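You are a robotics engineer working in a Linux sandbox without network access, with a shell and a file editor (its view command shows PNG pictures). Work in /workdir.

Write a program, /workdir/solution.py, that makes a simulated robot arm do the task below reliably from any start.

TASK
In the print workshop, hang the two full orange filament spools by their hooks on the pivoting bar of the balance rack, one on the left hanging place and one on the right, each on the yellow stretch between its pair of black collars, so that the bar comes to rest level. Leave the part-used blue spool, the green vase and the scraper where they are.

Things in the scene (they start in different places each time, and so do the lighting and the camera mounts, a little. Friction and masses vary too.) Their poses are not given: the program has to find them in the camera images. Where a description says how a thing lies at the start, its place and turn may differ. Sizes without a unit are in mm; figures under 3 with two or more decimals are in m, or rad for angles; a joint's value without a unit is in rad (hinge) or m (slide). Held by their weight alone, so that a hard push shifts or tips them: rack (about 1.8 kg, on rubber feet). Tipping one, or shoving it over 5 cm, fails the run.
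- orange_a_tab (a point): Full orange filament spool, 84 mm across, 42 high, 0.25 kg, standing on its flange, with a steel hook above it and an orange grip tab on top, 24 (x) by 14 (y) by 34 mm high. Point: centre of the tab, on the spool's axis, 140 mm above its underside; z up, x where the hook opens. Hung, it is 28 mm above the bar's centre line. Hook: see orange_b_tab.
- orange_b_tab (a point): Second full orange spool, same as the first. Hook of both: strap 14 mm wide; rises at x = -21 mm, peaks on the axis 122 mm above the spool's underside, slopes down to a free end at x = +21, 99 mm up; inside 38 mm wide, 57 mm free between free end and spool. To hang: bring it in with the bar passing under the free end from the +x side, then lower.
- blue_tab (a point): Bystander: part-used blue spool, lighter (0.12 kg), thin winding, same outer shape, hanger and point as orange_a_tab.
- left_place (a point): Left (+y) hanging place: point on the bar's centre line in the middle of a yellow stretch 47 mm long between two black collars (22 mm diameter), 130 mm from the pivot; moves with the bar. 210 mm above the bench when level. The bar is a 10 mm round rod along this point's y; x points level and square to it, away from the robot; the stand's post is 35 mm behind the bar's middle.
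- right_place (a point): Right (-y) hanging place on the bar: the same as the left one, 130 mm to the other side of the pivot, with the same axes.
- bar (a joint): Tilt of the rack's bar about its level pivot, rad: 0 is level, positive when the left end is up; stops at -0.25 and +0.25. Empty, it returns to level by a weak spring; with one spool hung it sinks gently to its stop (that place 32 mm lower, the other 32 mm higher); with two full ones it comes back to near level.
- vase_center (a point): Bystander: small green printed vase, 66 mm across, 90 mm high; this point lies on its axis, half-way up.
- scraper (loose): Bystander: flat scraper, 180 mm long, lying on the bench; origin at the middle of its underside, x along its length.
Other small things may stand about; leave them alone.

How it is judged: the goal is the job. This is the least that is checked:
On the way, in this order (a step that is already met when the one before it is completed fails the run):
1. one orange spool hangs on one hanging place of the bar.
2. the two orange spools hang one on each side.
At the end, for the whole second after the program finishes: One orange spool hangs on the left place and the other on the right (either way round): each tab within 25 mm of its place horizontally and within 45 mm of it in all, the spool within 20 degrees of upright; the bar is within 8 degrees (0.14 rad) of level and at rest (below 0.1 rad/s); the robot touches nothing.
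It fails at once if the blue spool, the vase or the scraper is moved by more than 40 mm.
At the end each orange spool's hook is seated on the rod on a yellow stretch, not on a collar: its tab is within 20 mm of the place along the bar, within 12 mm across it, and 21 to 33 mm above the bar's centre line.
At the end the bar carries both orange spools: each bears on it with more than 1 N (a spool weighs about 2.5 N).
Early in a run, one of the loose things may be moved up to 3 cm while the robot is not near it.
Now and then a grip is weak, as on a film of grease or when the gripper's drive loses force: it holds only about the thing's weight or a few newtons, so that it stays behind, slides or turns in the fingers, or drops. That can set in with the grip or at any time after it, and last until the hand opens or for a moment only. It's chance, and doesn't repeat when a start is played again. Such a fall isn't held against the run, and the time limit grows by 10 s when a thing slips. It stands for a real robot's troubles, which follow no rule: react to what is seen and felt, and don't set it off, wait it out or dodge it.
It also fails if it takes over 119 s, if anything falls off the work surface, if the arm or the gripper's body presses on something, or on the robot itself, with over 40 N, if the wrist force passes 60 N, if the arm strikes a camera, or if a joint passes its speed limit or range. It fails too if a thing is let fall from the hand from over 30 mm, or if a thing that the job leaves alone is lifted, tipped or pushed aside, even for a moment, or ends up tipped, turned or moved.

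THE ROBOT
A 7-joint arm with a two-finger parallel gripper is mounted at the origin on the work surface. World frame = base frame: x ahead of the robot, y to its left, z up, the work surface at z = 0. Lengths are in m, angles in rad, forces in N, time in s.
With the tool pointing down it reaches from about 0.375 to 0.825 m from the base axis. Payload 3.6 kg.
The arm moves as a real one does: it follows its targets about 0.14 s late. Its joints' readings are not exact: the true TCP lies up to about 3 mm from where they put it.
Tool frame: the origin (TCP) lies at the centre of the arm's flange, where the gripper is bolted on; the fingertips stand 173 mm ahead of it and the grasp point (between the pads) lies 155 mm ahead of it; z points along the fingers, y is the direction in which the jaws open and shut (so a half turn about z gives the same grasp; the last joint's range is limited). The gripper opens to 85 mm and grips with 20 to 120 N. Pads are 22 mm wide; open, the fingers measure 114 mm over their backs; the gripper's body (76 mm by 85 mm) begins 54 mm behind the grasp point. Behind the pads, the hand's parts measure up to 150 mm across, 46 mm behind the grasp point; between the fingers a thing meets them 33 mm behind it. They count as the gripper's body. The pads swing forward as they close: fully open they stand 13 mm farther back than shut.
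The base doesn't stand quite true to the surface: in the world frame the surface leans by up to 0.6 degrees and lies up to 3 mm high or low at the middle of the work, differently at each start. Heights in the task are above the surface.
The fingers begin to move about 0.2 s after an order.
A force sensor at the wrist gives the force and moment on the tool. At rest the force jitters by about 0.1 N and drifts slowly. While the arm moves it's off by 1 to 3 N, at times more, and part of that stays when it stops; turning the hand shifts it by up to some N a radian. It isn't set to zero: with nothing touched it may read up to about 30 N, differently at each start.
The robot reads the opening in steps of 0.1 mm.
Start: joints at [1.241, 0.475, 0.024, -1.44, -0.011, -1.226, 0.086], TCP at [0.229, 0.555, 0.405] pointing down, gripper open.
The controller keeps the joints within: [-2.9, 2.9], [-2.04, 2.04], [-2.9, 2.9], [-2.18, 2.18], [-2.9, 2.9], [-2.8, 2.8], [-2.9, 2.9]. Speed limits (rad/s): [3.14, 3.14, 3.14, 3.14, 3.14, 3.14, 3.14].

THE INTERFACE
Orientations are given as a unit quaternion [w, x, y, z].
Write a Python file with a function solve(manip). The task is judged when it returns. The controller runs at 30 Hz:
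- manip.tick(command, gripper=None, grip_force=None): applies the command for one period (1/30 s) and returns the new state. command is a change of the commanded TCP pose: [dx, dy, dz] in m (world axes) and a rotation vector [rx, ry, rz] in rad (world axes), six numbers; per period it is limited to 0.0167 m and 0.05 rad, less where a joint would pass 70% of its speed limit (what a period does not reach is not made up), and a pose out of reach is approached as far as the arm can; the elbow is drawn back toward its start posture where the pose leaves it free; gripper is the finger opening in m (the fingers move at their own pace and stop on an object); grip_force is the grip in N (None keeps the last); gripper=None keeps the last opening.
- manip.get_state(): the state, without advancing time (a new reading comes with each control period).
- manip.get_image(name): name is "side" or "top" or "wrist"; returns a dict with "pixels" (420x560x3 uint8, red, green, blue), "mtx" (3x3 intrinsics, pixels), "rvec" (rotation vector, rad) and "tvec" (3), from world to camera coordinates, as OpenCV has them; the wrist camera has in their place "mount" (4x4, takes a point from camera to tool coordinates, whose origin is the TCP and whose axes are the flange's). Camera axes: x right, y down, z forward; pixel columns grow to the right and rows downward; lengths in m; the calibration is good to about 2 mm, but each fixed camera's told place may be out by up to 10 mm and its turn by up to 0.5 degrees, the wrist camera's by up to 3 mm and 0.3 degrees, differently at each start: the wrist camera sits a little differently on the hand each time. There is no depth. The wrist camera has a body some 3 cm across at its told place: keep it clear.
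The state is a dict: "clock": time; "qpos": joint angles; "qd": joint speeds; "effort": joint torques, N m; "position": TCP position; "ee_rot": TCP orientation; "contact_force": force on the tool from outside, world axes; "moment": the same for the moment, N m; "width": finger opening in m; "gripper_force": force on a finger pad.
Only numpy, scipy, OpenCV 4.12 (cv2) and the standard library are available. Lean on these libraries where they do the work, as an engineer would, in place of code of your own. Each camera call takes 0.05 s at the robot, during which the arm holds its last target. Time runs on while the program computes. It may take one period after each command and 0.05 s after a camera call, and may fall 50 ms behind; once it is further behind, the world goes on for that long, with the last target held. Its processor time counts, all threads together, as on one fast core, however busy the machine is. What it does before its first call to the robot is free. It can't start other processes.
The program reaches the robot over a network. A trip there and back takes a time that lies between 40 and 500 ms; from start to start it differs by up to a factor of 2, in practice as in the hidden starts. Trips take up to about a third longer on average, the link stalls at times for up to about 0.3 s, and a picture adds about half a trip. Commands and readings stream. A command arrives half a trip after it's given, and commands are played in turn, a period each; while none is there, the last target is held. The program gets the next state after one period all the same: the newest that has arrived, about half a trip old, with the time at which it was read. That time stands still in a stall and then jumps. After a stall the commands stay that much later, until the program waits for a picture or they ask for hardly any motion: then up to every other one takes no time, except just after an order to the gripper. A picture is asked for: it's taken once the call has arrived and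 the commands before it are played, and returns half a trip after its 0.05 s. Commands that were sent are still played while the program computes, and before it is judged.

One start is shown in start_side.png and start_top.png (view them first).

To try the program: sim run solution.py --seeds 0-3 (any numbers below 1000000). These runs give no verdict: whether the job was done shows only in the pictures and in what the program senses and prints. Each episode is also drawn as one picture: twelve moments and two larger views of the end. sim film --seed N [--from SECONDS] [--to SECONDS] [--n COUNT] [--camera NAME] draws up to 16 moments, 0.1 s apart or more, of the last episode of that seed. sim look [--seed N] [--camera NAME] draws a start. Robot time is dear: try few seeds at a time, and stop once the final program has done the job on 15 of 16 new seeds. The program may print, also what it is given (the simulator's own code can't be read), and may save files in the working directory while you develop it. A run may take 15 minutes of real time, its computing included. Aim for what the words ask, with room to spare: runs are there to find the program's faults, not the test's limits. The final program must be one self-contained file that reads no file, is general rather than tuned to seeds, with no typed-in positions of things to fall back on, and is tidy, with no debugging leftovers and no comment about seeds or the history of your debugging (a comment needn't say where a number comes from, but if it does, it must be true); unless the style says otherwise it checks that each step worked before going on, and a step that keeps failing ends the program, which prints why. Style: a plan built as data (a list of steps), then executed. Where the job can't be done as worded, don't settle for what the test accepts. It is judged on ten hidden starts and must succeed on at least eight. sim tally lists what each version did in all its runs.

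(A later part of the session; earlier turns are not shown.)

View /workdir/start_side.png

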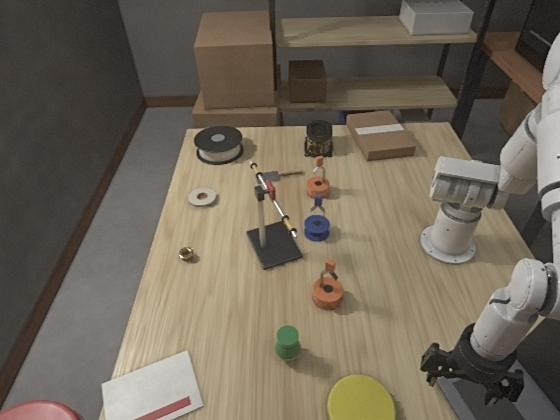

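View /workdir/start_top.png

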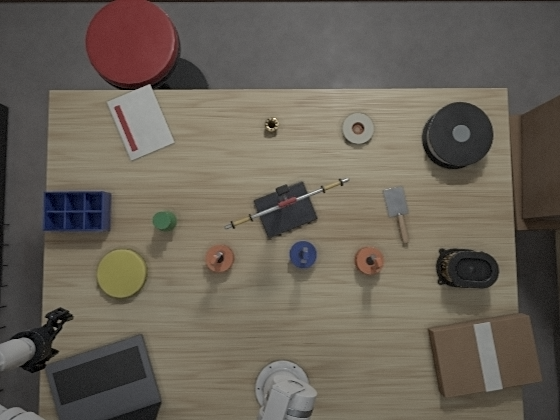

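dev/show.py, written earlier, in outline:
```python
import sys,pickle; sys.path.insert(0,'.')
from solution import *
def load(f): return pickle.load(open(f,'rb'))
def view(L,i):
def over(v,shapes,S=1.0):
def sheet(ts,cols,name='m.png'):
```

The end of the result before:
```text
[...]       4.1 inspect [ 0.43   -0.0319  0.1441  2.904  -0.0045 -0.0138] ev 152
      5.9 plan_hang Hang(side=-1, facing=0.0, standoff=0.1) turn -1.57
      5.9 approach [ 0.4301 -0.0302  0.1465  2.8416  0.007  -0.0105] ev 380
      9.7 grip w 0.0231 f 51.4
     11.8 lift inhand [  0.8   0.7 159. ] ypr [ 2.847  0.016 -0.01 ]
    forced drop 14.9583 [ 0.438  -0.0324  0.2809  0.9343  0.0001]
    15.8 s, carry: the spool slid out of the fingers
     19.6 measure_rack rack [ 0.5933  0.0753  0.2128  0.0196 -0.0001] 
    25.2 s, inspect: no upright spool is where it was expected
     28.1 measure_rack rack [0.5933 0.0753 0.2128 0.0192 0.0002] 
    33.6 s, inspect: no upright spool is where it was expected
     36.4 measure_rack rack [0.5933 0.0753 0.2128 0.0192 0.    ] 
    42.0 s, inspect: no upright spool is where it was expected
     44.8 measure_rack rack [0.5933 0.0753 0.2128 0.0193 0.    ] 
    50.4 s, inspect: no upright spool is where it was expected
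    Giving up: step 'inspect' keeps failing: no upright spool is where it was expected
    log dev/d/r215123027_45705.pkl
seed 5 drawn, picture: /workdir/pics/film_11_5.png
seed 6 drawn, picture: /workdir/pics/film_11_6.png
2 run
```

```bash
cd /workdir; python3 - <<'E'
import sys; sys.path.insert(0,'dev')
from show import *
ts=[]
for fn,t0 in (('r215005556_49800',1),('r215137379_39957',11),('r215123027_45705',5)):
    L=load(f'dev/d/{fn}.pkl'); print([(i,v[0]) for i,v in enumerate(L['views'])]); k=0
    for i,(n,*_) in enumerate(L['views']):
        if i>=t0 and n=='inspect' and k<3:
            v=view(L,i); f=[f for f in L['fits'] if f[0]==i][-1]; print(i,f[3],f[4],f[5]); ts.append(over(v,draw_spool(f[3],v)[-1:])); k+=1
sheet(ts,3)
E
```

View /workdir/m.png

```text
[(0, 'survey'), (1, 'measure_rack'), (2, 'inspect'), (3, 'inspect'), (4, 'inspect'), (5, 'inspect'), (6, 'inspect'), (7, 'inspect'), (8, 'inspect'), (9, 'inspect'), (10, 'inspect'), (11, 'inspect'), (12, 'inspect'), (13, 'inspect')]
2 [ 0.5532  0.1718  0.145   0.1412  0.0035 -0.0065] 0.9799864292144775 7.688257045901657
3 [ 0.5539  0.1734  0.1474 -2.9629 -0.0015  0.0044] 0.9585217237472534 10.86992635122957
4 [ 0.554   0.1735  0.1492 -3.0125  0.0037 -0.001 ] 0.9517388939857483 11.250671357836948
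[(0, 'survey'), (1, 'measure_rack'), (2, 'inspect'), (3, 'approach'), (4, 'lift'), (5, 'survey'), (6, 'measure_rack'), (7, 'inspect'), (8, 'approach'), (9, 'lift'), (10, 'survey'), (11, 'measure_rack'), (12, 'inspect'), (13, 'inspect'), (14, 'inspect'), (15, 'inspect'), (16, 'inspect'), (17, 'survey'), (18, 'measure_rack'), (19, 'inspect'), (20, 'survey'), (21, 'measure_rack'), (22, 'inspect')]
12 [0.5456 0.2139 0.1349 0.7113 0.0907 0.2806] 0.8315300941467285 116.73437453207444
13 [ 0.5339  0.2323  0.1304 -1.7214 -0.0974 -0.3486] 0.8412656784057617 103.22186706588742
14 [ 0.5461  0.2369  0.1318 -2.079  -0.0619 -0.4599] 0.8922950625419617 62.963618485751944
[(0, 'survey'), (1, 'measure_rack'), (2, 'inspect'), (3, 'approach'), (4, 'lift'), (5, 'survey'), (6, 'measure_rack'), (7, 'inspect'), (8, 'survey'), (9, 'measure_rack'), (10, 'inspect'), (11, 'survey'), (12, 'measure_rack'), (13, 'inspect'), (14, 'survey'), (15, 'measure_rack'), (16, 'inspect')]
7 [0.4241 0.0614 0.1286 1.3207 0.1817 0.1255] 0.6392595171928406 190.23192702439832
10 [0.4248 0.059  0.1276 1.3538 0.1956 0.1017] 0.6507371068000793 183.61586536240384
13 [0.4247 0.0599 0.1265 1.3635 0.1951 0.1076] 0.651957631111145 183.82718895353315
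```

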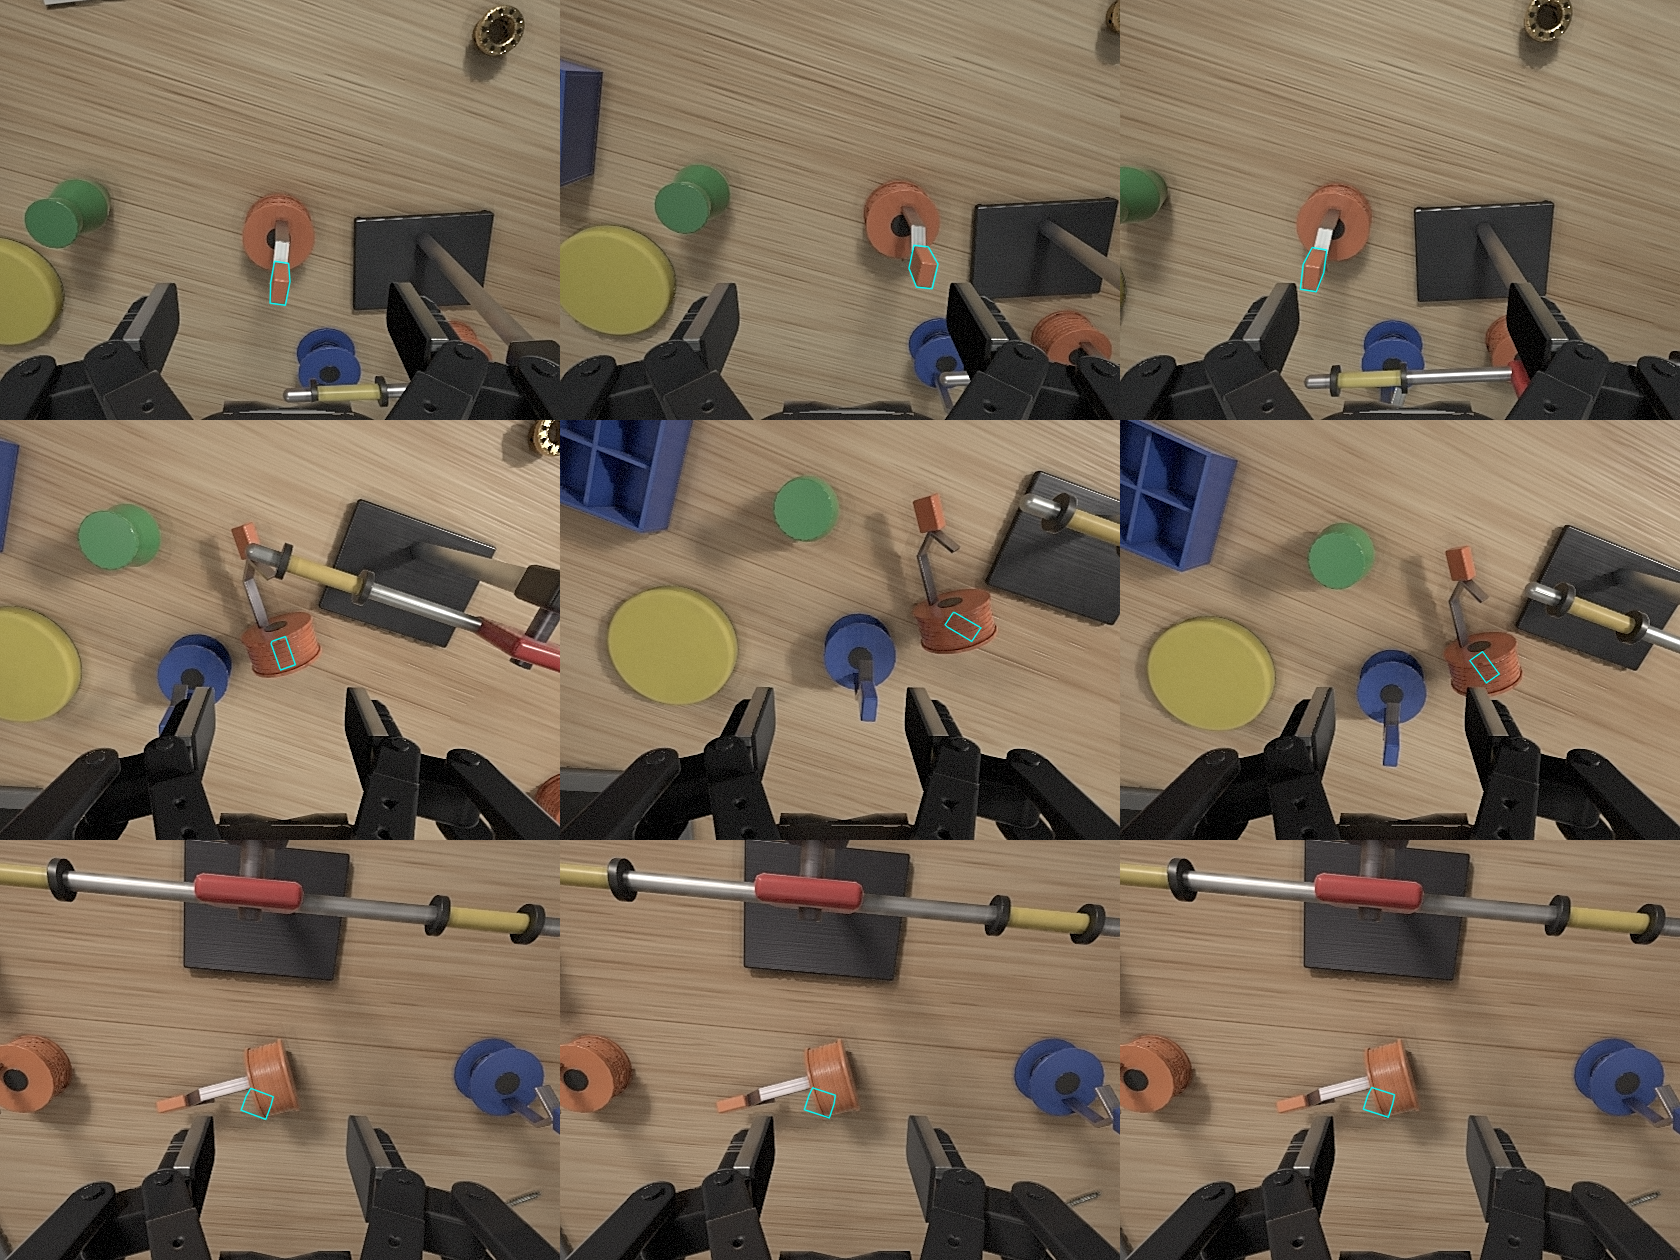

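```bash
cd /workdir; sim film --seed 6 --from 15.1 --to 16.6 --n 16 --camera side; python3 - <<'E'
import sys; sys.path.insert(0,'dev')
from show import *
ts=[]
def z(v,pose,sh=True):
    c=(v.project(transform(spool_frame(pose),[0,0,-.06]))*4).astype(int); im=over(v,draw_spool(pose,v) if sh else [],4); return im[c[1]-280:c[1]+280,c[0]-280:c[0]+280]
for fn in ('r215053749_51505','r215052926_52873'):
    L=load(f'dev/d/{fn}.pkl'); i=[i for i,v in enumerate(L['views']) if v[0]=='thread'][1]
    f=[f for f in L['fits'] if f[0]==i][0]; print(f[2],f[3],f[4],f[5]); ts.append(z(view(L,i),f[3]))
i=[i for i,v in enumerate(L['views']) if v[0]=='approach'][1]; ts.append(z(view(L,i),[f for f in L['fits'] if f[0]==i][0][3],0))
L=load('dev/d/r215005556_49800.pkl')
for i in (2,3,4):
    f=[f for f in L['fits'] if f[0]==i][-1]; v=view(L,i); ts.append(z(v,f[3],0)); print(f[3][3],riser_evidence(v,f[3],f[7]))
sheet(ts,3)
E
```

View /workdir/m.png

```text
picture: /workdir/pics/part_0_6.png
[ 0.6831  0.1426  0.3098 -0.4247 -0.0078 -0.0014] [ 0.6837  0.1437  0.3174 -0.422  -0.0024  0.0004] 0.9103518128395081 81.74187950467439
[ 0.6175 -0.0098  0.3088  0.4598  0.0122  0.0028] [ 0.6178 -0.0095  0.3151  0.4631 -0.0051  0.0077] 0.9351528882980347 57.61828222694698
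0.1411825762000526 -51.63911437988281
-2.962910473318323 -13.402091979980469
-3.01252203073581 -3.8453750610351562
```

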